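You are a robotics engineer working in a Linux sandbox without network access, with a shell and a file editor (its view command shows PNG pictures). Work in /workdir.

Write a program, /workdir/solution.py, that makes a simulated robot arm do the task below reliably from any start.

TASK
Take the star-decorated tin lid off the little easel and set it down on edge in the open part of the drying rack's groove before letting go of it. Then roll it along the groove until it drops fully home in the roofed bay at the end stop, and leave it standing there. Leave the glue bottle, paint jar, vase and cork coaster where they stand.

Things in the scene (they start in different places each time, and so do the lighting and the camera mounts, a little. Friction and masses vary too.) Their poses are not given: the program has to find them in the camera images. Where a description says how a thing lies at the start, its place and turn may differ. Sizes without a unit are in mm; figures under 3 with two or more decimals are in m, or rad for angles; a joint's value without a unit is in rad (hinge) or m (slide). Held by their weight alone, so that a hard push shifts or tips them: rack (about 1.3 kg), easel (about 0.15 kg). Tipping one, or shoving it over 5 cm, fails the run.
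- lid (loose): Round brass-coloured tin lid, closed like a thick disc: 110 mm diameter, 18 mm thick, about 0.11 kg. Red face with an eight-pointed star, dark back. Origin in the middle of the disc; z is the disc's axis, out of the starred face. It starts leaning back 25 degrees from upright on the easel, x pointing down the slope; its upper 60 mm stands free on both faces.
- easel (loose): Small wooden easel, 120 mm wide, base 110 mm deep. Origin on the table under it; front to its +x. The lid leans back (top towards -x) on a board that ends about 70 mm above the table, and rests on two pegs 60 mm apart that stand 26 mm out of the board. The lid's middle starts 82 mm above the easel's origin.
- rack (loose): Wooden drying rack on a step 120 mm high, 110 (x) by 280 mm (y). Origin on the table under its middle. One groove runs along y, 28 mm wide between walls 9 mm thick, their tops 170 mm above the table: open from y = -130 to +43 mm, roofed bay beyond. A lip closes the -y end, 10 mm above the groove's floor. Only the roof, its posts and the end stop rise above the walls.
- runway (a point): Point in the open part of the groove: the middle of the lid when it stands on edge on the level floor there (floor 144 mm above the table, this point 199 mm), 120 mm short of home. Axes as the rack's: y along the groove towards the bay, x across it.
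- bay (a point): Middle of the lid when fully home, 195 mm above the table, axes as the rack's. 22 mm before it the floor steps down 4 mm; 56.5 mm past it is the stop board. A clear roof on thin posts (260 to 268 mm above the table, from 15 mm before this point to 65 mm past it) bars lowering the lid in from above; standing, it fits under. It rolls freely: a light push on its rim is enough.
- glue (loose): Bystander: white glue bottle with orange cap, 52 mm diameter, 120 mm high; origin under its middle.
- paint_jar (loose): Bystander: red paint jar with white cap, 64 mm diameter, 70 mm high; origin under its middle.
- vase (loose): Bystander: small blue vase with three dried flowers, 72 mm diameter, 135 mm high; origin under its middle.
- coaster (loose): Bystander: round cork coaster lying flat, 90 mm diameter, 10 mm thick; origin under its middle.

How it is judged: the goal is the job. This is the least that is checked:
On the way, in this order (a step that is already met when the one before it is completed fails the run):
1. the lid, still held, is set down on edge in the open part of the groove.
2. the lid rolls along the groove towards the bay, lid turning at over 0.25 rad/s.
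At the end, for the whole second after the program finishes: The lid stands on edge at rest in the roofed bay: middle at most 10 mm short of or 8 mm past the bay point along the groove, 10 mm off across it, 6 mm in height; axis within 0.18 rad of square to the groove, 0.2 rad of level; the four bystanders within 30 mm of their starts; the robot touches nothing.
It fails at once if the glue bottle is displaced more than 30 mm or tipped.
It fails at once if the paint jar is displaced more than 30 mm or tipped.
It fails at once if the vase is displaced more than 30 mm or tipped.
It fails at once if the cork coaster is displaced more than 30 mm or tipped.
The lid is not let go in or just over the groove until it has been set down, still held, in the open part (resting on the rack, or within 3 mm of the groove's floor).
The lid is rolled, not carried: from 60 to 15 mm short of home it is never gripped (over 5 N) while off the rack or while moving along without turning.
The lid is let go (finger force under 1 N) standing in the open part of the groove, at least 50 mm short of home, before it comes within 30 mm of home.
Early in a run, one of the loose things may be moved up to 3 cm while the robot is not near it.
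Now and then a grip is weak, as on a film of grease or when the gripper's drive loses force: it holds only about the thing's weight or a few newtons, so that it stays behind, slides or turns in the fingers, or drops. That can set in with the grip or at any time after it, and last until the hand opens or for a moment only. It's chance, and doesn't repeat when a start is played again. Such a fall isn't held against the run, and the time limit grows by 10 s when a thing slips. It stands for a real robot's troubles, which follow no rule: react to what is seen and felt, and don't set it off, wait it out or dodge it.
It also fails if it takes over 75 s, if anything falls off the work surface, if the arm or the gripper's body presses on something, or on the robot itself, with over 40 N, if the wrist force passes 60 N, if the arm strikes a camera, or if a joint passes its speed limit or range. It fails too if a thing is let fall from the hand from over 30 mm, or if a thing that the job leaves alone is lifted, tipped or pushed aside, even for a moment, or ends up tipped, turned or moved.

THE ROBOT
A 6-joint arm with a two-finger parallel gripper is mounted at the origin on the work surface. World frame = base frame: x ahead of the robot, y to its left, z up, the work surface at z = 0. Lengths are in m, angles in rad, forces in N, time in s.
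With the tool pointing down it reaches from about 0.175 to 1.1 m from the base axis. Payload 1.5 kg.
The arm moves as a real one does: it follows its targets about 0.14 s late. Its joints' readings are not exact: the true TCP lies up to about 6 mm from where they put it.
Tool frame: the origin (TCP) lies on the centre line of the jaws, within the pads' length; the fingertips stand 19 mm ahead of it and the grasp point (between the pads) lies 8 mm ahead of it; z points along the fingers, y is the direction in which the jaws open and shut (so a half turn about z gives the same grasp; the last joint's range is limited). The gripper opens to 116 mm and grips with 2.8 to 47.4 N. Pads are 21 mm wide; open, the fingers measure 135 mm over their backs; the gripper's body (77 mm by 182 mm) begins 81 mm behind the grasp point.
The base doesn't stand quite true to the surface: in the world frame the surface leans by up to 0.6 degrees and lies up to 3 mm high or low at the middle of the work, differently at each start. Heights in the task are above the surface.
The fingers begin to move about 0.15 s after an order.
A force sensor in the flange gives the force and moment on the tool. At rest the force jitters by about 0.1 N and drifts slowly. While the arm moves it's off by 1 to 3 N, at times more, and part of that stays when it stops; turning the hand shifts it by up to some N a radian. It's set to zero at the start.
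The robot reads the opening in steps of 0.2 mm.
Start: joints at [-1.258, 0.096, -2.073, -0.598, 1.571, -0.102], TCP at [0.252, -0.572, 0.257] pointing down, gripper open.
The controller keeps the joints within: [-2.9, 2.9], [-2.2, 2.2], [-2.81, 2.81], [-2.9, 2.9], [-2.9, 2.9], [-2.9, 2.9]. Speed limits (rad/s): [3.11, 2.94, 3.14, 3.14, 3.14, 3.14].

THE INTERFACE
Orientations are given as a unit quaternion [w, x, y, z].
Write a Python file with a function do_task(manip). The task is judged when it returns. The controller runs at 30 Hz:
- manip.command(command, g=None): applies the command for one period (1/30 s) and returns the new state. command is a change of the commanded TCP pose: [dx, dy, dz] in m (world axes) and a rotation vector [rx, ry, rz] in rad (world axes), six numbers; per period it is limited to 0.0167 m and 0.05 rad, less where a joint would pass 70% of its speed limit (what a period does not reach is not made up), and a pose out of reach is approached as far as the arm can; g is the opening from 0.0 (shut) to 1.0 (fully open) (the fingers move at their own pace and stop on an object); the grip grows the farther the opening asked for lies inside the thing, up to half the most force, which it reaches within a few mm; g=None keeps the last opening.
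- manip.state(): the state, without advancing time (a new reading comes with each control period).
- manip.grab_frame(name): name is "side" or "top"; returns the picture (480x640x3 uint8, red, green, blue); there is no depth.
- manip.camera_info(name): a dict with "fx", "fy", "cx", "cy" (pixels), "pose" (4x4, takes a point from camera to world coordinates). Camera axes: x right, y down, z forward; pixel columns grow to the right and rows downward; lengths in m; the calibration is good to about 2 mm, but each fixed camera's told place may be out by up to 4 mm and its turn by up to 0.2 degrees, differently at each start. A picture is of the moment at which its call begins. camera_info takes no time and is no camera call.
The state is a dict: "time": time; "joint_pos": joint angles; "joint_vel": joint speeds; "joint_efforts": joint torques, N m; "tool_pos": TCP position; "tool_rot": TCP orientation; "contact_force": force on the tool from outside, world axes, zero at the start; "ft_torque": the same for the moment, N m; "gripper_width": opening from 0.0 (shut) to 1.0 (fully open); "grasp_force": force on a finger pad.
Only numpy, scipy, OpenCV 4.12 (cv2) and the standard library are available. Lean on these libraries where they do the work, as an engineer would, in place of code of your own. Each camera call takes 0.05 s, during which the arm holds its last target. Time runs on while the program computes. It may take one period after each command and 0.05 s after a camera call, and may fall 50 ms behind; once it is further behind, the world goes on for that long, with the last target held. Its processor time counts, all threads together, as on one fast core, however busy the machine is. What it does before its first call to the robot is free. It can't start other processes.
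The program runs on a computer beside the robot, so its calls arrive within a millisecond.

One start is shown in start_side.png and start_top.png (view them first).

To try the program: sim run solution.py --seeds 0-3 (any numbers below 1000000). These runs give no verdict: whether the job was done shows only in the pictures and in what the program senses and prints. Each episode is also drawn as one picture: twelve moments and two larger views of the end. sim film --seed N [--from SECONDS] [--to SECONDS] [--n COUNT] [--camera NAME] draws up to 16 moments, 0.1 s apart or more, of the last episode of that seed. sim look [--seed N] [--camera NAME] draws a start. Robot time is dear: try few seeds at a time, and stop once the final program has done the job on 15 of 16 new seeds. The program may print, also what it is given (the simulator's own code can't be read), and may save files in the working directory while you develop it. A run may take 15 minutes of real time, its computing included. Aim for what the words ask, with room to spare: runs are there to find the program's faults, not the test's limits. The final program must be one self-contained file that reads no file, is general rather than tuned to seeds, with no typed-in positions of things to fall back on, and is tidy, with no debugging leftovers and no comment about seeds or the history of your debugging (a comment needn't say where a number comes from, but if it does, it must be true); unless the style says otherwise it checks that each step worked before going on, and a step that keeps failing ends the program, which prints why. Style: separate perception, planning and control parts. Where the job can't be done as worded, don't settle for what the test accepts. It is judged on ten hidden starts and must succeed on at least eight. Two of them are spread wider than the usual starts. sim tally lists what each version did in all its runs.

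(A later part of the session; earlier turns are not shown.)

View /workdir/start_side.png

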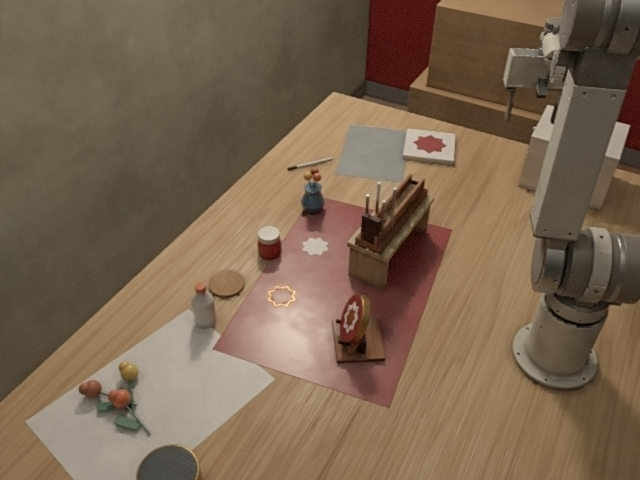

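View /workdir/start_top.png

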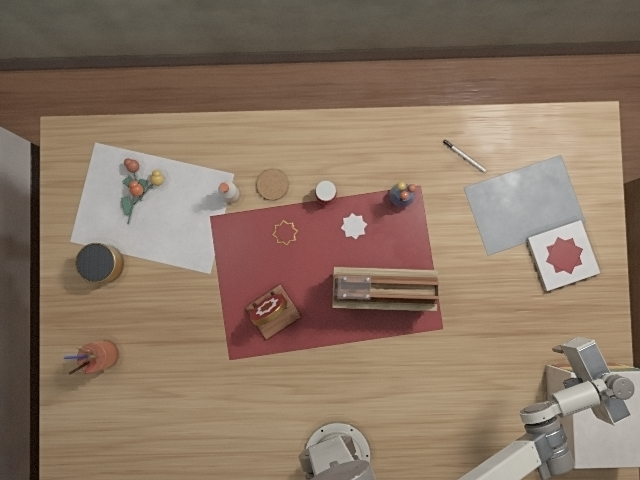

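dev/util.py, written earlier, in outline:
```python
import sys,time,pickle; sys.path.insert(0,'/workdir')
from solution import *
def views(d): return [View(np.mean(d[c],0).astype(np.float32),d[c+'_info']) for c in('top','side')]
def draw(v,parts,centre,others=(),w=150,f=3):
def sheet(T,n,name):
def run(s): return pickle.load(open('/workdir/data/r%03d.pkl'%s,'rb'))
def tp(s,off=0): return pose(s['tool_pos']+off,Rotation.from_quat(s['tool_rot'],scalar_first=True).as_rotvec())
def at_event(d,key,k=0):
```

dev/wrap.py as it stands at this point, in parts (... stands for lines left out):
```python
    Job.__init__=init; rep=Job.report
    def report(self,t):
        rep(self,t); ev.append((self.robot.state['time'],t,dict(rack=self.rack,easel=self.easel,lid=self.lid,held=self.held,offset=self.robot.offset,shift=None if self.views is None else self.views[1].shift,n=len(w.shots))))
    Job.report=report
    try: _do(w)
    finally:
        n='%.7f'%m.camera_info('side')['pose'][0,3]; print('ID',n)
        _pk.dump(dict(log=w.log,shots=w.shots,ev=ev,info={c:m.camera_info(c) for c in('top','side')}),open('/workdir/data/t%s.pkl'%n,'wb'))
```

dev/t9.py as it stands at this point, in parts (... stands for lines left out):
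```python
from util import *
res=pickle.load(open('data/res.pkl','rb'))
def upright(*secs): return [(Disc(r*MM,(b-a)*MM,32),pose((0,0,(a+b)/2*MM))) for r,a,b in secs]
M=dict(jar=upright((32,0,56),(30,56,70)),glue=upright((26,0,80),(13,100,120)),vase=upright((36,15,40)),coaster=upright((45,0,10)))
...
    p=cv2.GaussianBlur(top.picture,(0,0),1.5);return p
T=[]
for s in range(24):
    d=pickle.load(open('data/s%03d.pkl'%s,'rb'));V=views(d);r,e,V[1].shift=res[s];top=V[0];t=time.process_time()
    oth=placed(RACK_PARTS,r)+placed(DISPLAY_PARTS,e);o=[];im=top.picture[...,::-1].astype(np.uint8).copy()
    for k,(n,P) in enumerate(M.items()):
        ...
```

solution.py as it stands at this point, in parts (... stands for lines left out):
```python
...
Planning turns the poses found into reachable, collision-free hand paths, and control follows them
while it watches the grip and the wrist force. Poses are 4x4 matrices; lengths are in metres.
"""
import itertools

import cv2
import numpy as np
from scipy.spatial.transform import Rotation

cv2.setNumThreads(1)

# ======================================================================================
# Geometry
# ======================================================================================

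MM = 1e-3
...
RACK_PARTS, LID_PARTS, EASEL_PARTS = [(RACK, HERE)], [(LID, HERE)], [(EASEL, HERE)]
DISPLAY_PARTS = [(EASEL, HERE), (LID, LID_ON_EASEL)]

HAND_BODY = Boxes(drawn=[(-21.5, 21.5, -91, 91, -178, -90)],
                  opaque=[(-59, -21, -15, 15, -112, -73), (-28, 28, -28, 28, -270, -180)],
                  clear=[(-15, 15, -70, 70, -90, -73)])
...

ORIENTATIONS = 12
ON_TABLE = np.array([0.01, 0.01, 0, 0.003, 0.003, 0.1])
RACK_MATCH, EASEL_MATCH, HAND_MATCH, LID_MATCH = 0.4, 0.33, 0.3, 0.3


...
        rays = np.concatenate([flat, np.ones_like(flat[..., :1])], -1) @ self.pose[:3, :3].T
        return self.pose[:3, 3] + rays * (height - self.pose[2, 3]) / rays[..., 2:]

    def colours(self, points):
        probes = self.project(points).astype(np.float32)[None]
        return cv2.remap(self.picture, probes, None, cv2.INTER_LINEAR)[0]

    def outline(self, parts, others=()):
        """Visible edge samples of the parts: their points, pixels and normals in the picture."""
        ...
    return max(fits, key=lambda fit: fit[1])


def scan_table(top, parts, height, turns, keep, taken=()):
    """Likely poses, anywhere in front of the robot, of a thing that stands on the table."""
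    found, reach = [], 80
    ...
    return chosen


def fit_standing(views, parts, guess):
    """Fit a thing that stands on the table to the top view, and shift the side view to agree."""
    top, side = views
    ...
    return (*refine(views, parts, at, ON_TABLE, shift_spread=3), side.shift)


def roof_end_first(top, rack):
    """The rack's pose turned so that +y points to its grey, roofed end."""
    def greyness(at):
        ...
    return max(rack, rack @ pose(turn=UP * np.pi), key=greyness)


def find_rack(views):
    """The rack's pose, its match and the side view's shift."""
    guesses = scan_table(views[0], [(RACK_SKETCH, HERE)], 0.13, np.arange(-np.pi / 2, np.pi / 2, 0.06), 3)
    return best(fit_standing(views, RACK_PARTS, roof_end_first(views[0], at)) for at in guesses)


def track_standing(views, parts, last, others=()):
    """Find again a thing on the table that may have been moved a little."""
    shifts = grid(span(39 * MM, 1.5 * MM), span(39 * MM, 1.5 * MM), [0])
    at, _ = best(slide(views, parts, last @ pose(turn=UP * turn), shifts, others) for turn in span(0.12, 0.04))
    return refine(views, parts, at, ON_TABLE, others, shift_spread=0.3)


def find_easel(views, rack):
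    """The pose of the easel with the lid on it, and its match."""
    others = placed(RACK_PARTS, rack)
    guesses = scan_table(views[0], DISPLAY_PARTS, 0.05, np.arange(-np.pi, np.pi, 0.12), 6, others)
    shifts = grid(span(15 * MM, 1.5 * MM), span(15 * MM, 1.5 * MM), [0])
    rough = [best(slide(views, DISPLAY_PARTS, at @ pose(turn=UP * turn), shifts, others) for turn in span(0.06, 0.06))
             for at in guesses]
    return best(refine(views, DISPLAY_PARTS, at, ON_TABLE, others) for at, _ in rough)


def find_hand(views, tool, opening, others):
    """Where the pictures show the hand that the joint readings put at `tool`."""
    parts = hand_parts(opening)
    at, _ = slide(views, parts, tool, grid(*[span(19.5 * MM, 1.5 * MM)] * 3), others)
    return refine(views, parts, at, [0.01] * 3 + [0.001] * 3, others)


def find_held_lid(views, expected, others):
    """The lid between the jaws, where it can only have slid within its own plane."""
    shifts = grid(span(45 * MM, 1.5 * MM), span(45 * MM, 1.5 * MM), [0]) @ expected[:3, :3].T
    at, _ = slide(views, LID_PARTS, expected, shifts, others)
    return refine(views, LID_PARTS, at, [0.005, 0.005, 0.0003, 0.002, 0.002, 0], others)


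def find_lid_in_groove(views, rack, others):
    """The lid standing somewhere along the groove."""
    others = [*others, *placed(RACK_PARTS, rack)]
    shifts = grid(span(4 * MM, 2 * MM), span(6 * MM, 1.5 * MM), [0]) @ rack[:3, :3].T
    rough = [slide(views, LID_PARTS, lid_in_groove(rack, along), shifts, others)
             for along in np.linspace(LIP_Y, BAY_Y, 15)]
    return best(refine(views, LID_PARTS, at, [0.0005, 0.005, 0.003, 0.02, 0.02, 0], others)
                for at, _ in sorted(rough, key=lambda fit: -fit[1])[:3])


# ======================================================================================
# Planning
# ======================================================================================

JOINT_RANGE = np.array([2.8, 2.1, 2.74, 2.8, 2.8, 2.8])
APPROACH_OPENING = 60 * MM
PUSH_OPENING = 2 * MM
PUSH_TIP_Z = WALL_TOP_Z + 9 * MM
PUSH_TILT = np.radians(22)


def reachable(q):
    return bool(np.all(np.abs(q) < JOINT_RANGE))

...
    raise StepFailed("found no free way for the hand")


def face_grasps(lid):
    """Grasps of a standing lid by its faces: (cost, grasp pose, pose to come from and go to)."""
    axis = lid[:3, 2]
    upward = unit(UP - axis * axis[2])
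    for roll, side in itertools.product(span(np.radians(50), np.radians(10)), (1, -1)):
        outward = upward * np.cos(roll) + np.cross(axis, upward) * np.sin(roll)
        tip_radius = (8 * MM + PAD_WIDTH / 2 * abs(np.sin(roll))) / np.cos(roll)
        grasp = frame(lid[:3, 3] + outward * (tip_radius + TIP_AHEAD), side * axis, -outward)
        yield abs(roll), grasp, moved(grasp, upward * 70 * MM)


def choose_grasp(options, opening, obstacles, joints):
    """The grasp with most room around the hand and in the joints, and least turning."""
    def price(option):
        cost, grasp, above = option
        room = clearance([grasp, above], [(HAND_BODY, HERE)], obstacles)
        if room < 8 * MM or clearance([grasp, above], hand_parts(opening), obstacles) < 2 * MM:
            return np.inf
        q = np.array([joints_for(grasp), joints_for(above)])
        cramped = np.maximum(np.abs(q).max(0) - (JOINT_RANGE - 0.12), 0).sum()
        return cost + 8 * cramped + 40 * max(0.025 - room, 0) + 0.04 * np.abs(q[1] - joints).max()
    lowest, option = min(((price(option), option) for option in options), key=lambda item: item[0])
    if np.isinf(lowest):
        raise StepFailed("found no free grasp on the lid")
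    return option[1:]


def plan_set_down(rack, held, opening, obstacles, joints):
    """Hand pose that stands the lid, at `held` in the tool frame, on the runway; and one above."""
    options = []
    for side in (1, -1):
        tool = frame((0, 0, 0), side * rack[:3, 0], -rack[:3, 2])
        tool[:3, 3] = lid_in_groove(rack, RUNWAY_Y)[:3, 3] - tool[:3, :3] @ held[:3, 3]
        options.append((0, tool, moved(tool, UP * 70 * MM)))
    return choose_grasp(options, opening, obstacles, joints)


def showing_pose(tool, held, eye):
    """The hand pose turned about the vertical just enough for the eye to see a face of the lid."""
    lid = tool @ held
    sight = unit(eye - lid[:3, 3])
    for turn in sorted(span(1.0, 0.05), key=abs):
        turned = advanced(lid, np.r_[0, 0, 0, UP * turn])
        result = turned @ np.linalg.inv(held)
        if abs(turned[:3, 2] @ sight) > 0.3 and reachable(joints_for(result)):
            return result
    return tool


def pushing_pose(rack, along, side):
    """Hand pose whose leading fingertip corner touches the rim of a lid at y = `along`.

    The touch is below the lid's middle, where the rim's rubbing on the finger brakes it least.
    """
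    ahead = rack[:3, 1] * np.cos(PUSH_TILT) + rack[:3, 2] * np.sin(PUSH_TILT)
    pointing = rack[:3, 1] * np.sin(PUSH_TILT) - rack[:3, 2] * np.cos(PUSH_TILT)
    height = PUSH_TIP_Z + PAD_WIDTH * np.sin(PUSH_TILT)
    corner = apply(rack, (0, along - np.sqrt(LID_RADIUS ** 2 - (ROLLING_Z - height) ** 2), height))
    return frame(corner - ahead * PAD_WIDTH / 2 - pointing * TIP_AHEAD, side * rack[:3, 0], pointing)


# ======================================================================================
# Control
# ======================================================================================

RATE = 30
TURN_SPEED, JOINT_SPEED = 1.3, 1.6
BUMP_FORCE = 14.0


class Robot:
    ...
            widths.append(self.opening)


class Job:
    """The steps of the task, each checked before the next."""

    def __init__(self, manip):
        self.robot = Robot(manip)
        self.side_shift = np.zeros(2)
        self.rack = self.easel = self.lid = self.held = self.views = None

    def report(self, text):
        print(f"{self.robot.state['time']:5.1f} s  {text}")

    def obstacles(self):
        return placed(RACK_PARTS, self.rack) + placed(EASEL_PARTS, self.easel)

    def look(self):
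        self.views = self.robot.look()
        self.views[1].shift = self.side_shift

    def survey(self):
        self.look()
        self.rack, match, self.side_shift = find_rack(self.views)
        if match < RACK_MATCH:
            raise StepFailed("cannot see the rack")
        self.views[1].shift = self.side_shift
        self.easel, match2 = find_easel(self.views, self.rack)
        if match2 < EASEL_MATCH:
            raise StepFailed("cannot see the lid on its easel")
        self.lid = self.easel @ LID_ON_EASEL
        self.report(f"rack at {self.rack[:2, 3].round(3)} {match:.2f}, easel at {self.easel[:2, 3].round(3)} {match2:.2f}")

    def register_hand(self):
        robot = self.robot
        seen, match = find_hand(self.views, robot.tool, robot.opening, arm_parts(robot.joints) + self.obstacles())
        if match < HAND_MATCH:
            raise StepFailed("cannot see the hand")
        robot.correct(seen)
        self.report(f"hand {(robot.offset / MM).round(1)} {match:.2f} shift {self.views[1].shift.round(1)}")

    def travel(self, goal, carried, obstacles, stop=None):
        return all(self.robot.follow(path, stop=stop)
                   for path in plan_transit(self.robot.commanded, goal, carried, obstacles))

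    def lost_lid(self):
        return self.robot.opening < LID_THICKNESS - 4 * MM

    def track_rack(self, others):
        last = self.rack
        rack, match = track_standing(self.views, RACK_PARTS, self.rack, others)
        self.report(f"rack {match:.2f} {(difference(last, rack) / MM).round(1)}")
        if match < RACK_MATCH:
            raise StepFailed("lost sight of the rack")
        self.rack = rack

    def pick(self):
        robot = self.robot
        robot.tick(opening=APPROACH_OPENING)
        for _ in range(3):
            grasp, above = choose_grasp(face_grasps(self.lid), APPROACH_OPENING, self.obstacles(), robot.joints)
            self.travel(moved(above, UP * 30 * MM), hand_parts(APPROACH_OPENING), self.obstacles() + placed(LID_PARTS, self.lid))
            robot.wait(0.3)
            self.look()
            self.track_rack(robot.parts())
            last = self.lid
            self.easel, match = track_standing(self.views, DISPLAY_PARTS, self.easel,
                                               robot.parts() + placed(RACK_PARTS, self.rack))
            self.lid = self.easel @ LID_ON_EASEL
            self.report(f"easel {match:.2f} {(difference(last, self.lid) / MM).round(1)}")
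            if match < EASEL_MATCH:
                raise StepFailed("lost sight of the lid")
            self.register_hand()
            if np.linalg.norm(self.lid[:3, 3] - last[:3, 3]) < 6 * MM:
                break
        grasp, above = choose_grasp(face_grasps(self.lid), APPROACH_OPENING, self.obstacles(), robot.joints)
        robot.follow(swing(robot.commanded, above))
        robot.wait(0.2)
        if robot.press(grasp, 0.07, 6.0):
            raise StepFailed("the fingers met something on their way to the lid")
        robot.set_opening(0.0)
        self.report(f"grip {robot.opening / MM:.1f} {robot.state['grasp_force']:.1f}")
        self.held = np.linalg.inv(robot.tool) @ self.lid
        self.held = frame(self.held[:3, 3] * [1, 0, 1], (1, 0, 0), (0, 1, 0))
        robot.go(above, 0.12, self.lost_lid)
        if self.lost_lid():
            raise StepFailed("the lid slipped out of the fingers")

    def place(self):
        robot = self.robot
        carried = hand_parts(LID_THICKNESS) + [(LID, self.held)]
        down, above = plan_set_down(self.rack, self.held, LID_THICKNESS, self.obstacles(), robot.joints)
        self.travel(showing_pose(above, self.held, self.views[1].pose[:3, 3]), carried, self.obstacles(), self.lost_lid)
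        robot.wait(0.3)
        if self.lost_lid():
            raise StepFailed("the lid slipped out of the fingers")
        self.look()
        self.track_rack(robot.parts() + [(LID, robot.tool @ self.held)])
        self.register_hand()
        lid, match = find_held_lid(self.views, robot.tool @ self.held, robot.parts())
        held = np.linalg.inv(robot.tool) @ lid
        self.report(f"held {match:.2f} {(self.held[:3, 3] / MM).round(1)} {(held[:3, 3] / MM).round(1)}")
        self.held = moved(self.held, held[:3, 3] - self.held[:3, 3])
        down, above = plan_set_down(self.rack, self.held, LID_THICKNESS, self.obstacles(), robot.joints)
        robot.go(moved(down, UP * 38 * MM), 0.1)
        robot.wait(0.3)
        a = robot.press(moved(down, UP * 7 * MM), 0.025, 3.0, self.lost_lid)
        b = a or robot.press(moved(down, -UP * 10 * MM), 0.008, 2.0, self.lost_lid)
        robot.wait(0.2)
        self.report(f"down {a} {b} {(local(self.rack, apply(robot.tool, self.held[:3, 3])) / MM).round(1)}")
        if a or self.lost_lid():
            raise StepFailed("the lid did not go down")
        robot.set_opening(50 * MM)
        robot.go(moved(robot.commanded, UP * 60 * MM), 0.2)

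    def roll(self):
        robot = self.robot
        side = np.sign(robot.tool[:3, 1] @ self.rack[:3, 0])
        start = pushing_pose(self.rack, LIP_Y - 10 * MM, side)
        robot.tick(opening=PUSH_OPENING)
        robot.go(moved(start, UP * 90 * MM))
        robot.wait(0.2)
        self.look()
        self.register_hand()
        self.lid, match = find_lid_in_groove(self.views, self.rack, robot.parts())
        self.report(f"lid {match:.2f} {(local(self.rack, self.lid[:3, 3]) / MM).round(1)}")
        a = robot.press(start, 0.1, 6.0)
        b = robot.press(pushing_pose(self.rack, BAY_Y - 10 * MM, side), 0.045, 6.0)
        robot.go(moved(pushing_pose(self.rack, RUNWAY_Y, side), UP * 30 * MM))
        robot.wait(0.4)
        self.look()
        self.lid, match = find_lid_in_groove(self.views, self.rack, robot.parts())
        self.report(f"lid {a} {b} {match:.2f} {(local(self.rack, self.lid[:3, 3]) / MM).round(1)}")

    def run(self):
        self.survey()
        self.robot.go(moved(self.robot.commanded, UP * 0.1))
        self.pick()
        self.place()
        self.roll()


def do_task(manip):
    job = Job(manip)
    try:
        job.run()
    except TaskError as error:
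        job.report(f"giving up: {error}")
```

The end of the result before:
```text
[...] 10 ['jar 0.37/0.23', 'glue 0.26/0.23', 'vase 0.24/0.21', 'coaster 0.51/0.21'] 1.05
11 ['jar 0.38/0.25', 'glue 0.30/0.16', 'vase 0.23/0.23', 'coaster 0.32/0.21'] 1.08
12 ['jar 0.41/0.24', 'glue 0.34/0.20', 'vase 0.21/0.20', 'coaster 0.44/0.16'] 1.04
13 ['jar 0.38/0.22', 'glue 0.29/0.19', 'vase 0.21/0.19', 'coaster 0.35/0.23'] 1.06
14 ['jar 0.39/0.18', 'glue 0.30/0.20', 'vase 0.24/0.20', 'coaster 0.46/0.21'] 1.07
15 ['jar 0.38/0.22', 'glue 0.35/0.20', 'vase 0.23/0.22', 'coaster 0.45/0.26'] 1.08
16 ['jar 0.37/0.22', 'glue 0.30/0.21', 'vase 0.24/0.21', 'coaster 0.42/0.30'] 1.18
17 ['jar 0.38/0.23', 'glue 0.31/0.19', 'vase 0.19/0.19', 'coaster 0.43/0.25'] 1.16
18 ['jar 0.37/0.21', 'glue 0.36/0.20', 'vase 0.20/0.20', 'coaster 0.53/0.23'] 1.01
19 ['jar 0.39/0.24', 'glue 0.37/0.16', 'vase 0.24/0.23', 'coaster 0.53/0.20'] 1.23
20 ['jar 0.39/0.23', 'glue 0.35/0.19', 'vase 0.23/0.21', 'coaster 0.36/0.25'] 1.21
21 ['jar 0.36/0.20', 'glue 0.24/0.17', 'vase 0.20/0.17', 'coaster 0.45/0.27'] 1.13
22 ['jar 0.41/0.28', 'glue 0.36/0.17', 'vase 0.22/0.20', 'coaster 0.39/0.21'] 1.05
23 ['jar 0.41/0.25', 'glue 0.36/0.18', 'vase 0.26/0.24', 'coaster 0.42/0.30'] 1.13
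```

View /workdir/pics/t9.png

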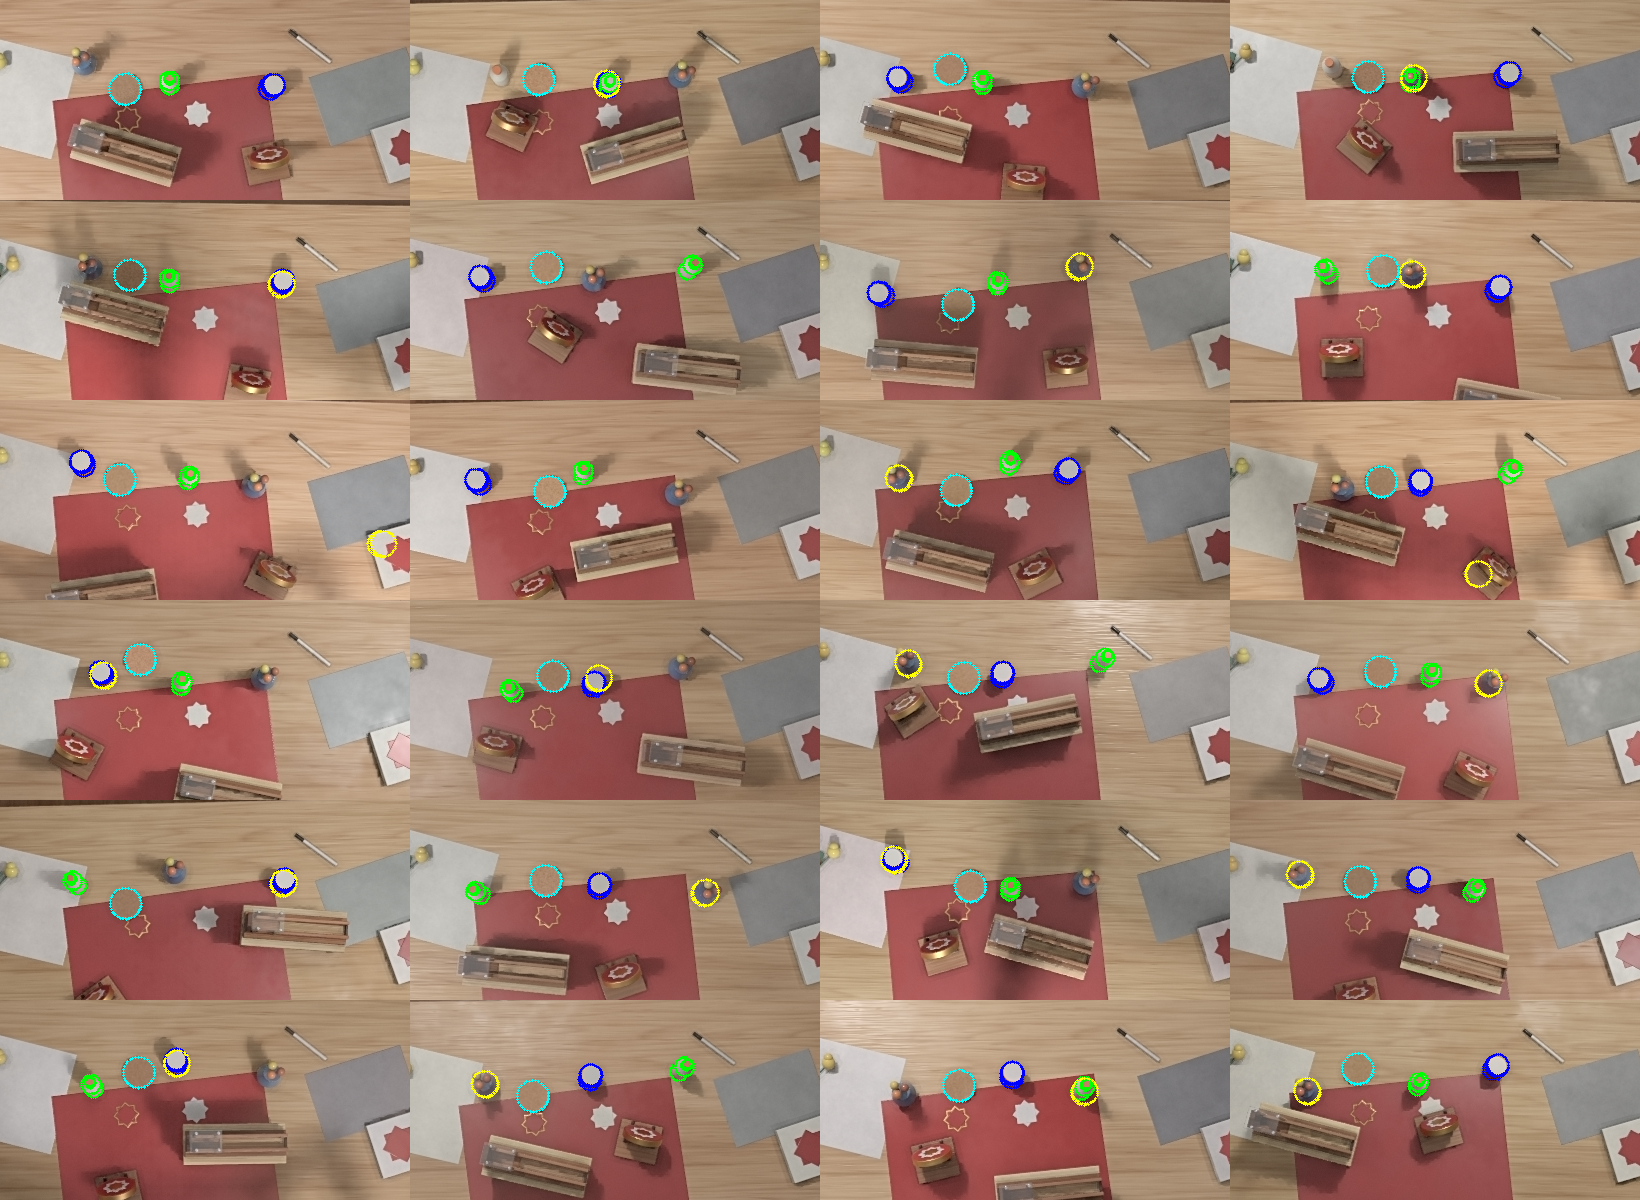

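```bash
cd /workdir; python3 - <<'E'
s=open('solution.py').read()
def rep(a,b,new):
    global s
    i=s.index(a);j=s.index(b,i) if b else len(s);s=s[:i]+new+s[j:]
rep("HAND_BODY = ","HAND_BODY = ",'''
def round_parts(*sections):
    """An upright round thing made of (radius, bottom, top) sections in mm."""
    return [(Disc(radius * MM, (top - bottom) * MM, 32), pose(UP * (bottom + top) / 2 * MM))
            for radius, bottom, top in sections]


GLUE = round_parts((26, 0, 80), (13, 100, 120))
PAINT_JAR = round_parts((32, 0, 56), (30, 56, 70))
COASTER = round_parts((45, 0, 10))
VASE_WITH_MARGIN = round_parts((50, 0, 135))

''')
rep("def scan_table","def fit_standing",'''def scan_table(top, parts, attitudes, height, keep, allowed=None):
    """Likely poses of a thing anywhere in front of the robot, judged from the top view.

    `attitudes` are its possible poses over the origin and `height` is that of its main edges.
    `allowed` tells for points at that height whether the thing's middle may be there.
    """
    found, reach = [], 80
    lattice = grid(span(reach, 1), span(reach, 1))[:, ::-1]
    for middle in grid([0.35, 0.7], [-0.4, 0.0, 0.4], [height]):
        spots = top.on_plane(top.project(middle) + lattice, height)
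        free = True if allowed is None else allowed(spots)
        for attitude in attitudes if np.any(free) else ():
            at = moved(attitude, middle * [1, 1, 0])
            _, pixels, normals = top.outline(placed(parts, at))
            match = top.match_map(pixels[::2], normals[::2], reach).ravel() * free / len(pixels)
            found.append((match.max(), moved(at, spots[match.argmax()] - middle)))
    chosen = []
    for _, at in sorted(found, key=lambda item: -item[0]):
        changes = (np.abs(difference(at, other)) for other in chosen)
        if len(chosen) < keep and all(gap[:3].max() > 0.02 or gap[3:].max() > 0.2 for gap in changes):
            chosen.append(at)
    return chosen


def clear_of(rack):
    """A test for points that are neither over nor under the rack."""
    return lambda spots: (np.abs(local(rack, spots)[:, :2]) > [0.075, 0.16]).any(1)


def turned(angles):
    return [pose(turn=UP * angle) for angle in angles]


''')
rep("def fit_standing","def roof_end_first",'''def slide_standing(views, parts, guess, reach, turns, others=()):
    """The best pose on the table within a given reach and given turns of a guess."""
    shifts = grid(span(reach, 1.5 * MM), span(reach, 1.5 * MM), [0])
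    return best(slide(views, parts, guess @ turn, shifts, others) for turn in turned(turns))[0]


def fit_rack(views, guess):
    """Fit the rack to the top view, and shift the side view to agree with it."""
    top, side = views
    at = slide_standing([top], RACK_PARTS, guess, 20 * MM, span(0.06, 0.03))
    at, _ = refine([top], RACK_PARTS, at, ON_TABLE)
    side.shift = np.zeros(2)
    _, pixels, normals = side.outline(placed(RACK_PARTS, at))
    side.shift = np.array(cv2.minMaxLoc(side.match_map(pixels, normals, 9))[3]) - 9.0
    return (*refine(views, RACK_PARTS, at, ON_TABLE, shift_spread=3), side.shift)


''')
rep("def find_rack","def find_hand",'''def find_rack(views):
    """The rack's pose, its match and the side view's shift."""
    guesses = scan_table(views[0], [(RACK_SKETCH, HERE)], turned(span(np.pi / 2, 0.06)), 0.13, 3)
    return best(fit_rack(views, roof_end_first(views[0], at)) for at in guesses)


def track_standing(views, parts, last, others):
    """Find again a thing on the table that may have been moved a little."""
    at = slide_standing(views, parts, last, 39 * MM, span(0.12, 0.04), others)
    return refine(views, parts, at, ON_TABLE, others, shift_spread=0.3)


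def find_standing(views, parts, turns, height, allowed, others):
    """The pose and match of a thing that stands anywhere on the table."""
    guesses = scan_table(views[0], parts, turned(turns), height, 6, allowed)
    nearby = span(0.06, 0.06) if len(turns) > 1 else [0]
    return best([(HERE, 0.0)] + [
        refine(views, parts, slide_standing(views, parts, at, 15 * MM, nearby, others), ON_TABLE, others)
        for at in guesses])


def find_easel(views, rack):
    """The easel with the lid on it."""
    return find_standing(views, DISPLAY_PARTS, span(np.pi, 0.12), 0.05, clear_of(rack), placed(RACK_PARTS, rack))


def find_bystanders(views, rack):
    """The glue bottle, paint jar, coaster and vase, as obstacles."""
    top = views[0]

    def orange(spots):
        red, green, blue = top.colours(spots).T
        return (red > 1.3 * green) & (green > 1.15 * blue)

    found = []
    for parts, height, allowed in ((GLUE, 0.12, orange), (PAINT_JAR, 0.07, None), (COASTER, 0.01, None)):
        at, match = find_standing(views, parts, [0], height, allowed, placed(RACK_PARTS, rack))
        if match > BYSTANDER_MATCH:
            found += placed(parts, at)
    across, along = np.arange(0.2, 0.95, 0.004), span(0.55, 0.004)
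    spots = grid(across, along, [0.04])
    red, _, blue = top.colours(spots).T.reshape(3, len(across), len(along))
    blueness = cv2.GaussianBlur(np.maximum((blue - red) / (blue + red + 1) - 0.05, 0), (0, 0), 5)
    return found + placed(VASE_WITH_MARGIN, pose(spots[blueness.argmax()] * [1, 1, 0]))


''')
rep("def find_held_lid","def find_lid_in_groove",'''def find_held_lid(views, tool, held, others):
    """The lid in the tool frame. It can have slid along the pads and turned about the jaws' axis."""
    by_faces = abs(held[1, 2]) > 0.5
    reach, turns, spread = ((48 * MM, [0], [0.005, 0.005, 0, 0, 0, 0]) if by_faces else
                            (18 * MM, span(0.9, 0.1), [0, 0.005, 0.005, 0.05, 0, 0]))
    shifts = grid(span(reach, 1.5 * MM), [0], span(reach, 1.5 * MM)) @ tool[:3, :3].T
    at, _ = best(slide(views, LID_PARTS, tool @ held @ pose(turn=(turn, 0, 0)), shifts, others) for turn in turns)
    at, match = refine(views, LID_PARTS, at, spread, others)
    return np.linalg.inv(tool) @ at, match


''')
rep("# ======================================================================================\n# Planning","# ======================================================================================\n# Planning",'''def lies_flat(lid):
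    return abs(lid[2, 2]) > np.cos(0.12) and lid[2, 3] < 16 * MM


def track_loose_lid(views, last, others):
    """Fit the lid again, in any attitude, close to where it was last seen."""
    if lies_flat(last):
        flat = pose((*last[:2, 3], LID_THICKNESS / 2))
        at = slide_standing(views, LID_PARTS, flat, 9 * MM, [0], others)
        return refine(views, LID_PARTS, at, [0.005, 0.005, 0, 0, 0, 0], others, shift_spread=0.5)
    return refine(views, LID_PARTS, last, [0.002, 0.002, 0.002, 0.03, 0.03, 0], others)


def find_fallen_lid(views, earlier_picture, others):
    """The lid in any attitude, on the table or on the rack, where the top view has changed."""
    top = views[0]
    change = cv2.blur(cv2.absdiff(top.picture, earlier_picture), (31, 31))

    def changed(spots):
        return top.colours(spots, change).max(1) > 5

    leaning = [pose(UP * (LID_RADIUS * np.sin(tilt) + LID_THICKNESS / 2 * np.cos(tilt)), UP * turn)
               @ pose(turn=(0, tilt, 0))
               for tilt in np.radians([15, 30, 45, 60, 75, 90])
               for turn in np.linspace(0, 2 * np.pi, int(22 * np.sin(tilt)), endpoint=False)]
    flat = [pose(UP * LID_THICKNESS / 2)]
    guesses = []
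    for attitudes, keep, level in ((flat, 2, 0), (leaning, 5, 0), (flat + leaning, 3, WALL_TOP_Z)):
        raised = [moved(at, UP * level) for at in attitudes]
        guesses += scan_table(top, LID_PARTS, raised, level + attitudes[-1][2, 3], keep, changed)
    fits = [(HERE, 0.0)]
    for at in guesses:
        sight = unit(top.pose[:3, 3] - at[:3, 3])
        shifts = grid(span(6 * MM, 2 * MM), span(6 * MM, 2 * MM), span(50 * MM, 2 * MM)) @ [[1, 0, 0], [0, 1, 0], sight]
        at, _ = best(slide(views, LID_PARTS, at @ pose(turn=turn), shifts[shifts[:, 2] > 4 * MM - at[2, 3]], others)
                     for turn in grid(span(0.1, 0.1), span(0.1, 0.1), [0]))
        fits.append(refine(views, LID_PARTS, at, [0.005, 0.005, 0.005, 0.1, 0.1, 0], others))
    return best(fits)


''')
s=s.replace('''    def colours(self, points):
        probes = self.project(points).astype(np.float32)[None]
        return cv2.remap(self.picture, probes, None, cv2.INTER_LINEAR)[0]
''','''    def colours(self, points, picture=None):
        """The colours at which the points show, in this view's picture or in a given one."""
        picture = self.picture if picture is None else picture
        columns, rows = np.clip(np.rint(self.project(points)), 0, np.array(picture.shape[1::-1]) - 1).astype(int).T
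        return picture[rows, columns]
''')
s=s.replace("RACK_MATCH, EASEL_MATCH, HAND_MATCH, LID_MATCH = 0.4, 0.33, 0.3, 0.3","RACK_MATCH, EASEL_MATCH, HAND_MATCH, LID_MATCH, BYSTANDER_MATCH = 0.38, 0.33, 0.3, 0.27, 0.15")
s=s.replace("APPROACH_OPENING = 60 * MM\n","FINGER_ROOM = 32 * MM\n").replace("import itertools\n","import itertools\nfrom typing import NamedTuple\n")
s=s.replace('''def reachable(q):''','''class Move(NamedTuple):
    """A hand pose at which work is done, with the pose to come from and the fingers' opening."""
    goal: np.ndarray
    entry: np.ndarray
    opening: float
    cost: float = 0.0


def reachable(q):''')
rep("def face_grasps","def showing_pose",'''def face_grasps(lid):
    """Grasps by the two faces, as deep as the free upper part of a standing lid allows."""
    axis = lid[:3, 2]
    upward = unit(UP - axis * axis[2])
    for roll, side in itertools.product(span(np.radians(50), np.radians(10)), (1, -1)):
        outward = upward * np.cos(roll) + np.cross(axis, upward) * np.sin(roll)
        tip_radius = (8 * MM + PAD_WIDTH / 2 * abs(np.sin(roll))) / np.cos(roll)
        grasp = frame(lid[:3, 3] + outward * (tip_radius + TIP_AHEAD), side * axis, -outward)
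        yield Move(grasp, moved(grasp, upward * 70 * MM), LID_THICKNESS + FINGER_ROOM, abs(roll))


def rim_grasps(lid):
    """Grasps across the rim of a lying lid, slanted so that the hand can stand it on edge."""
    normal = lid[:3, 2] * np.sign(lid[2, 2])
    for turn, slant, side in itertools.product(np.radians(np.arange(0, 360, 15)), np.radians([45, 33]), (1, -1)):
        ahead = lid[:3, 0] * np.cos(turn) + lid[:3, 1] * np.sin(turn)
        pointing = ahead * np.sin(slant) - normal * np.cos(slant)
        lower_side = -ahead * np.cos(slant) - normal * np.sin(slant)
        pad_corner = lid[:3, 3] - normal * (LID_THICKNESS / 2 - 3 * MM)
        grasp = frame(pad_corner - lower_side * PAD_WIDTH / 2 - pointing * TIP_AHEAD,
                      side * np.cross(normal, ahead), pointing)
        yield Move(grasp, moved(grasp, normal * 40 * MM), MAX_OPENING, np.radians(45) - slant)


def choose_move(moves, obstacles, joints):
    """The move with most room around the hand and in the joints, and least turning."""
    def joint_price(move):
        q = np.array([joints_for(move.goal), joints_for(move.entry)])
        if not reachable(q):
            return np.inf
        cramped = np.maximum(np.abs(q).max(0) - (JOINT_RANGE - 0.12), 0).sum()
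        return move.cost + 8 * cramped + 0.1 * np.abs(q[1] - joints).max()

    lowest, chosen = np.inf, None
    for price, move in sorted(((joint_price(move), move) for move in moves), key=lambda item: item[0]):
        if price >= lowest:
            break
        body, *fingers = hand_parts(move.opening)
        path = straight(move.entry, move.goal)
        body_room, finger_room = clearance(path, [body], obstacles), clearance(path, fingers, obstacles)
        price += 40 * max(0.025 - body_room, 0) + 40 * max(0.012 - finger_room, 0)
        if body_room > 8 * MM and finger_room > 1 * MM and price < lowest:
            lowest, chosen = price, move
    if chosen is None:
        raise StepFailed("found no pose in which the hand has room")
    return chosen


def plan_grasp(lid, obstacles, joints):
    steepness = abs(lid[2, 2])
    moves = [*(face_grasps(lid) if steepness < 0.85 else ()), *(rim_grasps(lid) if steepness > 0.6 else ())]
    return choose_move(moves, obstacles, joints)


def lid_in_hand(position, axis):
    """The lid's pose in the tool frame, with y in its plane towards the fingertips."""
    return frame(position, unit(UP - axis * axis[2]), axis)


def plan_set_down(rack, held, opening, obstacles, joints):
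    """The move that stands the lid, which is at `held` in the tool frame, on the runway."""
    runway = lid_in_groove(rack, RUNWAY_Y)[:3, 3]
    goals = [frame(runway, -rack[:3, 2], side * rack[:3, 0]) @ np.linalg.inv(held) for side in (1, -1)]
    return choose_move([Move(goal, moved(goal, UP * 80 * MM), opening) for goal in goals], obstacles, joints)


''')
s=s.replace('''        turned = advanced(lid, np.r_[0, 0, 0, UP * turn])
        result = turned @ np.linalg.inv(held)
        if abs(turned[:3, 2] @ sight)''','''        shown = advanced(lid, np.r_[0, 0, 0, UP * turn])
        result = shown @ np.linalg.inv(held)
        if abs(shown[:3, 2] @ sight)''')
rep("# ======================================================================================\n# Control","# ======================================================================================\n# Control",'''def plan_push(rack, obstacles, joints):
    """The stroke from behind the groove's lip until the lid is well past the step."""
    return choose_move([Move(pushing_pose(rack, BAY_Y - 9 * MM, side), pushing_pose(rack, LIP_Y - 10 * MM, side),
                             PUSH_OPENING) for side in (1, -1)], obstacles, joints)


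''')
s=s.replace("BUMP_FORCE = 14.0\n","BUMP_FORCE, FIRM_GRIP = 14.0, 12.0\nATTEMPTS = 5\n")
rep("class Job:",None,'''class Job:
    """The steps of the task, each checked before the next."""

    def __init__(self, manip):
        self.robot = Robot(manip)
        self.park = moved(self.robot.tool, UP * 0.1)
        self.views, self.first_picture, self.side_shift = None, None, np.zeros(2)
        self.rack = self.easel = None
        self.bystanders = []
        self.lid, self.on_easel = None, False    # the lid's pose while it rests where it was last seen
        self.held, self.grip_width = None, 0.0   # the lid's pose in the tool frame while it is held
        self.blocked_set_downs = 0

    def report(self, text):
        print(f"{self.robot.state['time']:5.1f} s  {text}")

    def furniture(self):
        return placed(RACK_PARTS, self.rack) + placed(EASEL_PARTS, self.easel)

    def obstacles(self):
        return self.furniture() + self.bystanders

    def holding(self):
        return self.held is not None and self.robot.opening > self.grip_width - 4 * MM

    def check_hold(self):
        """Watches a carrying move, and ends it if the lid is gone."""
        if not self.holding():
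            raise StepFailed("the lid slipped out of the fingers")
        return False

    def seen(self, name, fit, least):
        """The pose of a fit that is good enough."""
        at, match = fit
        if match < least:
            raise StepFailed(f"cannot see the {name} (match {match:.2f})")
        return at

    def look(self):
        self.robot.wait(0.3)
        self.views = self.robot.look()
        self.views[1].shift = self.side_shift

    def track_rack(self, others):
        self.rack = self.seen("rack", track_standing(self.views, RACK_PARTS, self.rack, others), RACK_MATCH)

    def register_hand(self, others=()):
        robot = self.robot
        others = [*others, *arm_parts(robot.joints), *self.furniture()]
        robot.correct(self.seen("hand", find_hand(self.views, robot.tool, robot.opening, others), HAND_MATCH))

    def travel(self, goal, carried, obstacles, stop=None):
        for path in plan_transit(self.robot.commanded, goal, carried, obstacles):
            self.robot.follow(path, stop=stop)

    def survey(self):
        """Find everything while the arm is out of the way."""
        self.robot.go(self.park)
        self.look()
        *fit, self.side_shift = find_rack(self.views)
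        self.rack = self.seen("rack", fit, RACK_MATCH)
        self.views[1].shift = self.side_shift
        self.easel = self.seen("lid on its easel", find_easel(self.views, self.rack), EASEL_MATCH)
        self.lid, self.on_easel = self.easel @ LID_ON_EASEL, True
        self.bystanders = find_bystanders(self.views, self.rack)
        self.first_picture = self.views[0].picture
        self.report(f"rack at {self.rack[:2, 3].round(3)}, lid at {self.lid[:2, 3].round(3)}")

    def search(self):
        """Clear the view and find the lid after it has got away."""
        robot = self.robot
        self.held = None
        robot.go(moved(robot.commanded, UP * np.clip(0.3 - robot.tool[2, 3], 0, 0.06)), 0.15)
        self.travel(self.park, hand_parts(robot.opening), self.obstacles())
        self.look()
        self.track_rack([])
        rack = placed(RACK_PARTS, self.rack)
        easel, match = track_standing(self.views, EASEL_PARTS, self.easel, rack)
        if match > LID_MATCH:
            self.easel = easel
        self.bystanders = find_bystanders(self.views, self.rack)
        fit = best([track_loose_lid(self.views, self.easel @ LID_ON_EASEL, self.furniture()),
                    find_lid_in_groove(self.views, self.rack, []),
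                    find_fallen_lid(self.views, self.first_picture, self.furniture())])
        self.lid, self.on_easel = self.seen("lid", fit, LID_MATCH), False
        self.report(f"lid found at {self.lid[:3, 3].round(3)}, axis {self.lid[:3, 2].round(2)}")

    def line_up(self, lid):
        """Hover over the lid, measure it and the hand together, and return it with the grasp."""
        robot = self.robot
        for _ in range(3):
            grasp = plan_grasp(lid, self.obstacles(), robot.joints)
            robot.tick(opening=grasp.opening)
            self.travel(moved(grasp.entry, UP * 30 * MM), hand_parts(grasp.opening),
                        self.obstacles() + placed(LID_PARTS, lid))
            self.look()
            last = lid
            if self.on_easel:
                self.track_rack(robot.parts())
                self.views[1].shift = self.side_shift
                fit = track_standing(self.views, DISPLAY_PARTS, self.easel,
                                     robot.parts() + placed(RACK_PARTS, self.rack))
                self.easel = self.seen("lid on its easel", fit, EASEL_MATCH)
                lid = self.easel @ LID_ON_EASEL
            else:
                lid = self.seen("lid", track_loose_lid(self.views, lid, robot.parts() + self.furniture()), LID_MATCH)
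            self.register_hand()
            grasp = plan_grasp(lid, self.obstacles(), robot.joints)
            if (np.linalg.norm(lid[:3, 3] - last[:3, 3]) < 10 * MM
                    and np.linalg.norm(difference(robot.tool, grasp.entry)[3:]) < 0.3):
                return lid, grasp
        raise StepFailed("the lid does not keep still")

    def reach_around(self, lid, grasp):
        """Bring the open fingers to either side of the lid."""
        robot = self.robot
        if grasp.opening < MAX_OPENING:
            robot.go(grasp.entry)
            robot.wait(0.15)
            if not robot.press(grasp.goal, 0.06, 5.0):
                return
        else:
            # Across the rim there is little room: feel the way down, and shift if a finger lands on the lid.
            inward = unit(grasp.goal[:3, 3] - grasp.entry[:3, 3])
            for aside in (0, 3 * MM, -3 * MM, 6 * MM, -6 * MM):
                goal = moved(grasp.goal, grasp.goal[:3, 1] * aside)
                robot.go(moved(goal, -inward * 25 * MM), 0.1)
                robot.wait(0.3)
                touched = robot.press(moved(goal, inward * 9 * MM * lies_flat(lid)), 0.015, 2.5)
                if (goal[:3, 3] - robot.tool[:3, 3]) @ inward < 6 * MM:
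                    robot.go(moved(robot.commanded, -inward * 2.5 * MM * touched), 0.02)
                    return
                robot.go(moved(robot.commanded, -inward * 10 * MM), 0.05)
        robot.go(grasp.entry, 0.1)
        raise StepFailed("the fingers met something on their way around the lid")

    def grip(self, width, opening):
        """Close on the lid, again if the grip is weak. Returns whether it is held firmly."""
        robot = self.robot
        for _ in range(2):
            robot.set_opening(0.0)
            if abs(robot.opening - width) < 3 * MM and robot.state["grasp_force"] > FIRM_GRIP:
                return True
            self.report(f"poor grip: {robot.opening / MM:.1f} mm, {robot.state['grasp_force']:.1f} N")
            robot.set_opening(opening)
        return False

    def pick(self):
        robot = self.robot
        lid, self.lid = self.lid, None
        along = local(self.rack, lid[:3, 3])
        if abs(along[0]) < 14 * MM and 0 < along[1] < 0.13 and 0.18 < along[2] < 0.21:
            raise TaskError("the lid fell into the groove and ran under the roof without being set down")
        lid, grasp = self.line_up(lid)
        self.reach_around(lid, grasp)
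        self.grip_width = 2 * LID_RADIUS if grasp.opening == MAX_OPENING else LID_THICKNESS
        if not self.grip(self.grip_width, grasp.opening):
            robot.go(grasp.entry, 0.1)
            raise StepFailed("could not grip the lid")
        self.held = lid_in_hand(local(robot.tool, lid[:3, 3]) * [1, 0, 1], lid[:3, 2] @ grasp.goal[:3, :3])
        robot.go(grasp.entry, 0.12)
        self.check_hold()
        self.report("lid picked up")

    def bring_to_rack(self):
        """Carry the lid over the groove, and measure the rack, the hand and the lid together."""
        robot = self.robot
        move = plan_set_down(self.rack, self.held, self.grip_width, self.obstacles(), robot.joints)
        sagged = moved(self.held, self.held[:3, 1] * 20 * MM)
        self.travel(showing_pose(move.entry, self.held, self.views[1].pose[:3, 3]),
                    hand_parts(self.grip_width) + [(LID, self.held), (LID, sagged)], self.obstacles(), self.check_hold)
        self.look()
        self.check_hold()
        lid = placed(LID_PARTS, robot.tool @ self.held)
        self.track_rack(robot.parts() + lid)
        self.register_hand(lid)
        self.measure_held_lid()

    def measure_held_lid(self):
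        robot = self.robot
        fit = find_held_lid(self.views, robot.tool, self.held, robot.parts() + self.furniture())
        held = self.seen("lid in the hand", fit, LID_MATCH)
        self.held = lid_in_hand(held[:3, 3], held[:3, 2])

    def height_over_floor(self):
        return local(self.rack, apply(self.robot.tool, self.held[:3, 3]))[2] - ROLLING_Z

    def set_down(self):
        """Lower the lid until it is felt to stand on the groove's floor, then let go."""
        robot = self.robot
        opening = min(self.grip_width + FINGER_ROOM, MAX_OPENING)
        move = plan_set_down(self.rack, self.held, opening, self.obstacles(), robot.joints)
        aside = (0, 0, 4 * MM, -4 * MM)[self.blocked_set_downs % 4]
        goal = moved(move.goal, self.rack[:3, 0] * aside)
        robot.follow(swing(robot.commanded, moved(goal, UP * 45 * MM)), 0.12, self.check_hold)
        robot.wait(0.25)
        felt = (robot.press(moved(goal, UP * 8 * MM), 0.025, 3.0, self.check_hold)
                or robot.press(moved(goal, -UP * 12 * MM), 0.009, 2.0, self.check_hold))
        if not felt:    # a weak grip lets the lid slide up between the pads instead
            self.look()
            self.measure_held_lid()
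        height = self.height_over_floor()
        if height > 13 * MM:
            self.blocked_set_downs += 1
            robot.go(moved(robot.commanded, UP * 30 * MM), 0.1)
            raise StepFailed(f"the lid stopped {height / MM:.0f} mm above the groove's floor")
        if robot.state["grasp_force"] < FIRM_GRIP:
            robot.set_opening(opening)
            self.grip(self.grip_width, opening)
        robot.wait(0.25)
        self.check_hold()
        robot.set_opening(opening)
        self.held = None
        robot.go(moved(robot.commanded, UP * 75 * MM), 0.15)
        self.report(f"lid set down, {'felt' if felt else 'seen'} at {height / MM:+.1f} mm from the floor's height")

    def lid_along_groove(self):
        """Look, and return the standing lid's middle in the rack's frame."""
        self.look()
        fit = find_lid_in_groove(self.views, self.rack, self.robot.parts())
        return local(self.rack, self.seen("lid in the groove", fit, LID_MATCH)[:3, 3])

    def behind_lid(self):
        """Hover over the start of the pushing stroke, which is returned."""
        robot = self.robot
        stroke = plan_push(self.rack, self.obstacles(), robot.joints)
        robot.follow(swing(robot.commanded, moved(stroke.entry, UP * 100 * MM)))
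        return stroke

    def transfer(self):
        """Get the lid from wherever it is to stand in the open part of the groove."""
        if not self.holding():
            if self.lid is None:
                self.search()
            self.pick()
        self.bring_to_rack()
        self.set_down()
        self.robot.tick(opening=PUSH_OPENING)
        self.behind_lid()
        self.report(f"lid stands {(BAY_Y - self.lid_along_groove()[1]) / MM:.0f} mm short of home")

    def roll(self):
        """Roll the lid home with the shut fingers, withdraw, and see that it is there."""
        robot = self.robot
        stroke = self.behind_lid()
        self.register_hand()
        robot.go(moved(stroke.entry, UP * 35 * MM))
        robot.wait(0.15)
        blocked = robot.press(stroke.entry, 0.05, 5.0) or robot.press(stroke.goal, 0.05, 6.0)
        robot.go(moved(robot.commanded, UP * 10 * MM - self.rack[:3, 1] * 25 * MM), 0.15)
        robot.go(moved(stroke.entry, UP * 100 * MM))
        short = BAY_Y - self.lid_along_groove()[1]
        if abs(short) > 7 * MM:
            raise StepFailed(f"the lid is {short / MM:.0f} mm short of home" + "; the push was blocked" * blocked)
        self.report(f"lid is home, {-short / MM:+.1f} mm from the bay point")

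    def run(self):
        for step in (self.survey, self.transfer, self.roll):
            for _ in range(ATTEMPTS):
                try:
                    step()
                    break
                except StepFailed as failure:
                    self.report(f"{step.__name__}: {failure}")
            else:
                raise TaskError(f"{step.__name__} failed {ATTEMPTS} times")


def do_task(manip):
    job = Job(manip)
    try:
        job.run()
    except TaskError as error:
        job.report(f"giving up: {error}")
''')
open('solution.py','w').write(s)
w=open('dev/wrap.py').read()
w=w.replace("    Job.report=report\n","""    Job.report=report
    def seen(self,name,fit,least):
        ev.append((self.robot.state['time'],'#'+name,dict(fit=fit,rack=self.rack,easel=self.easel,held=self.held,offset=self.robot.offset,shift=self.views[1].shift,n=len(w.shots))))
        w.m_.append('%s %.2f'%(name.replace(' ','_'),fit[1])); return _seen(self,name,fit,least)
    _seen=Job.seen; Job.seen=seen; w.m_=[]
""").replace("        n='%.7f'","        print(' '.join(w.m_))\n        n='%.7f'")
open('dev/wrap.py','w').write(w)
E
cat > dev/t9.py <<'E'
from util import *
res=pickle.load(open('data/res.pkl','rb'));T=[]
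for s in range(24):
    d=pickle.load(open('data/s%03d.pkl'%s,'rb'));V=views(d);r,m,V[1].shift=find_rack(V);e,m2=find_easel(V,r);top=V[0];t=time.process_time()
    B=find_bystanders(V,r);im=top.picture[...,::-1].astype(np.uint8).copy()
    for p in top.outline(B)[1]: cv2.circle(im,tuple(p.round().astype(int)),1,(0,255,0),-1)
    print(s,len(B),round(time.process_time()-t,2),np.abs(r-res[s][0]).max().round(3),np.abs(e-res[s][1]).max().round(3),end=' | ');T.append(im[120:320,150:560])
sheet(T,4,'t9.png')
E
OMP_NUM_THREADS=1 python3 dev/t9.py
```

View /workdir/pics/t9.png

```text
0 6 0.51 0.0 0.0 | 1 6 0.55 0.0 0.0 | 2 6 0.54 0.0 0.0 | 3 6 0.53 0.0 0.002 | 4 6 0.6 0.0 0.0 | 5 6 0.55 0.0 0.001 | 6 6 0.49 0.0 0.0 | 7 6 0.58 0.0 0.001 | 8 6 0.54 0.0 0.001 | 9 6 0.56 0.0 0.0 | 10 6 0.54 0.0 0.0 | 11 6 0.58 0.0 0.0 | 12 6 0.49 0.0 0.004 | 13 6 0.52 0.0 0.001 | 14 6 0.46 0.0 0.003 | 15 6 0.49 0.0 0.0 | 16 6 0.54 0.0 0.0 | 17 6 0.58 0.0 0.001 | 18 6 0.57 0.0 0.0 | 19 6 0.6 0.0 0.0 | 20 6 0.55 0.0 0.0 | 21 6 0.59 0.0 0.0 | 22 6 0.53 0.0 0.0 | 23 6 0.66 0.0 0.001 |
```

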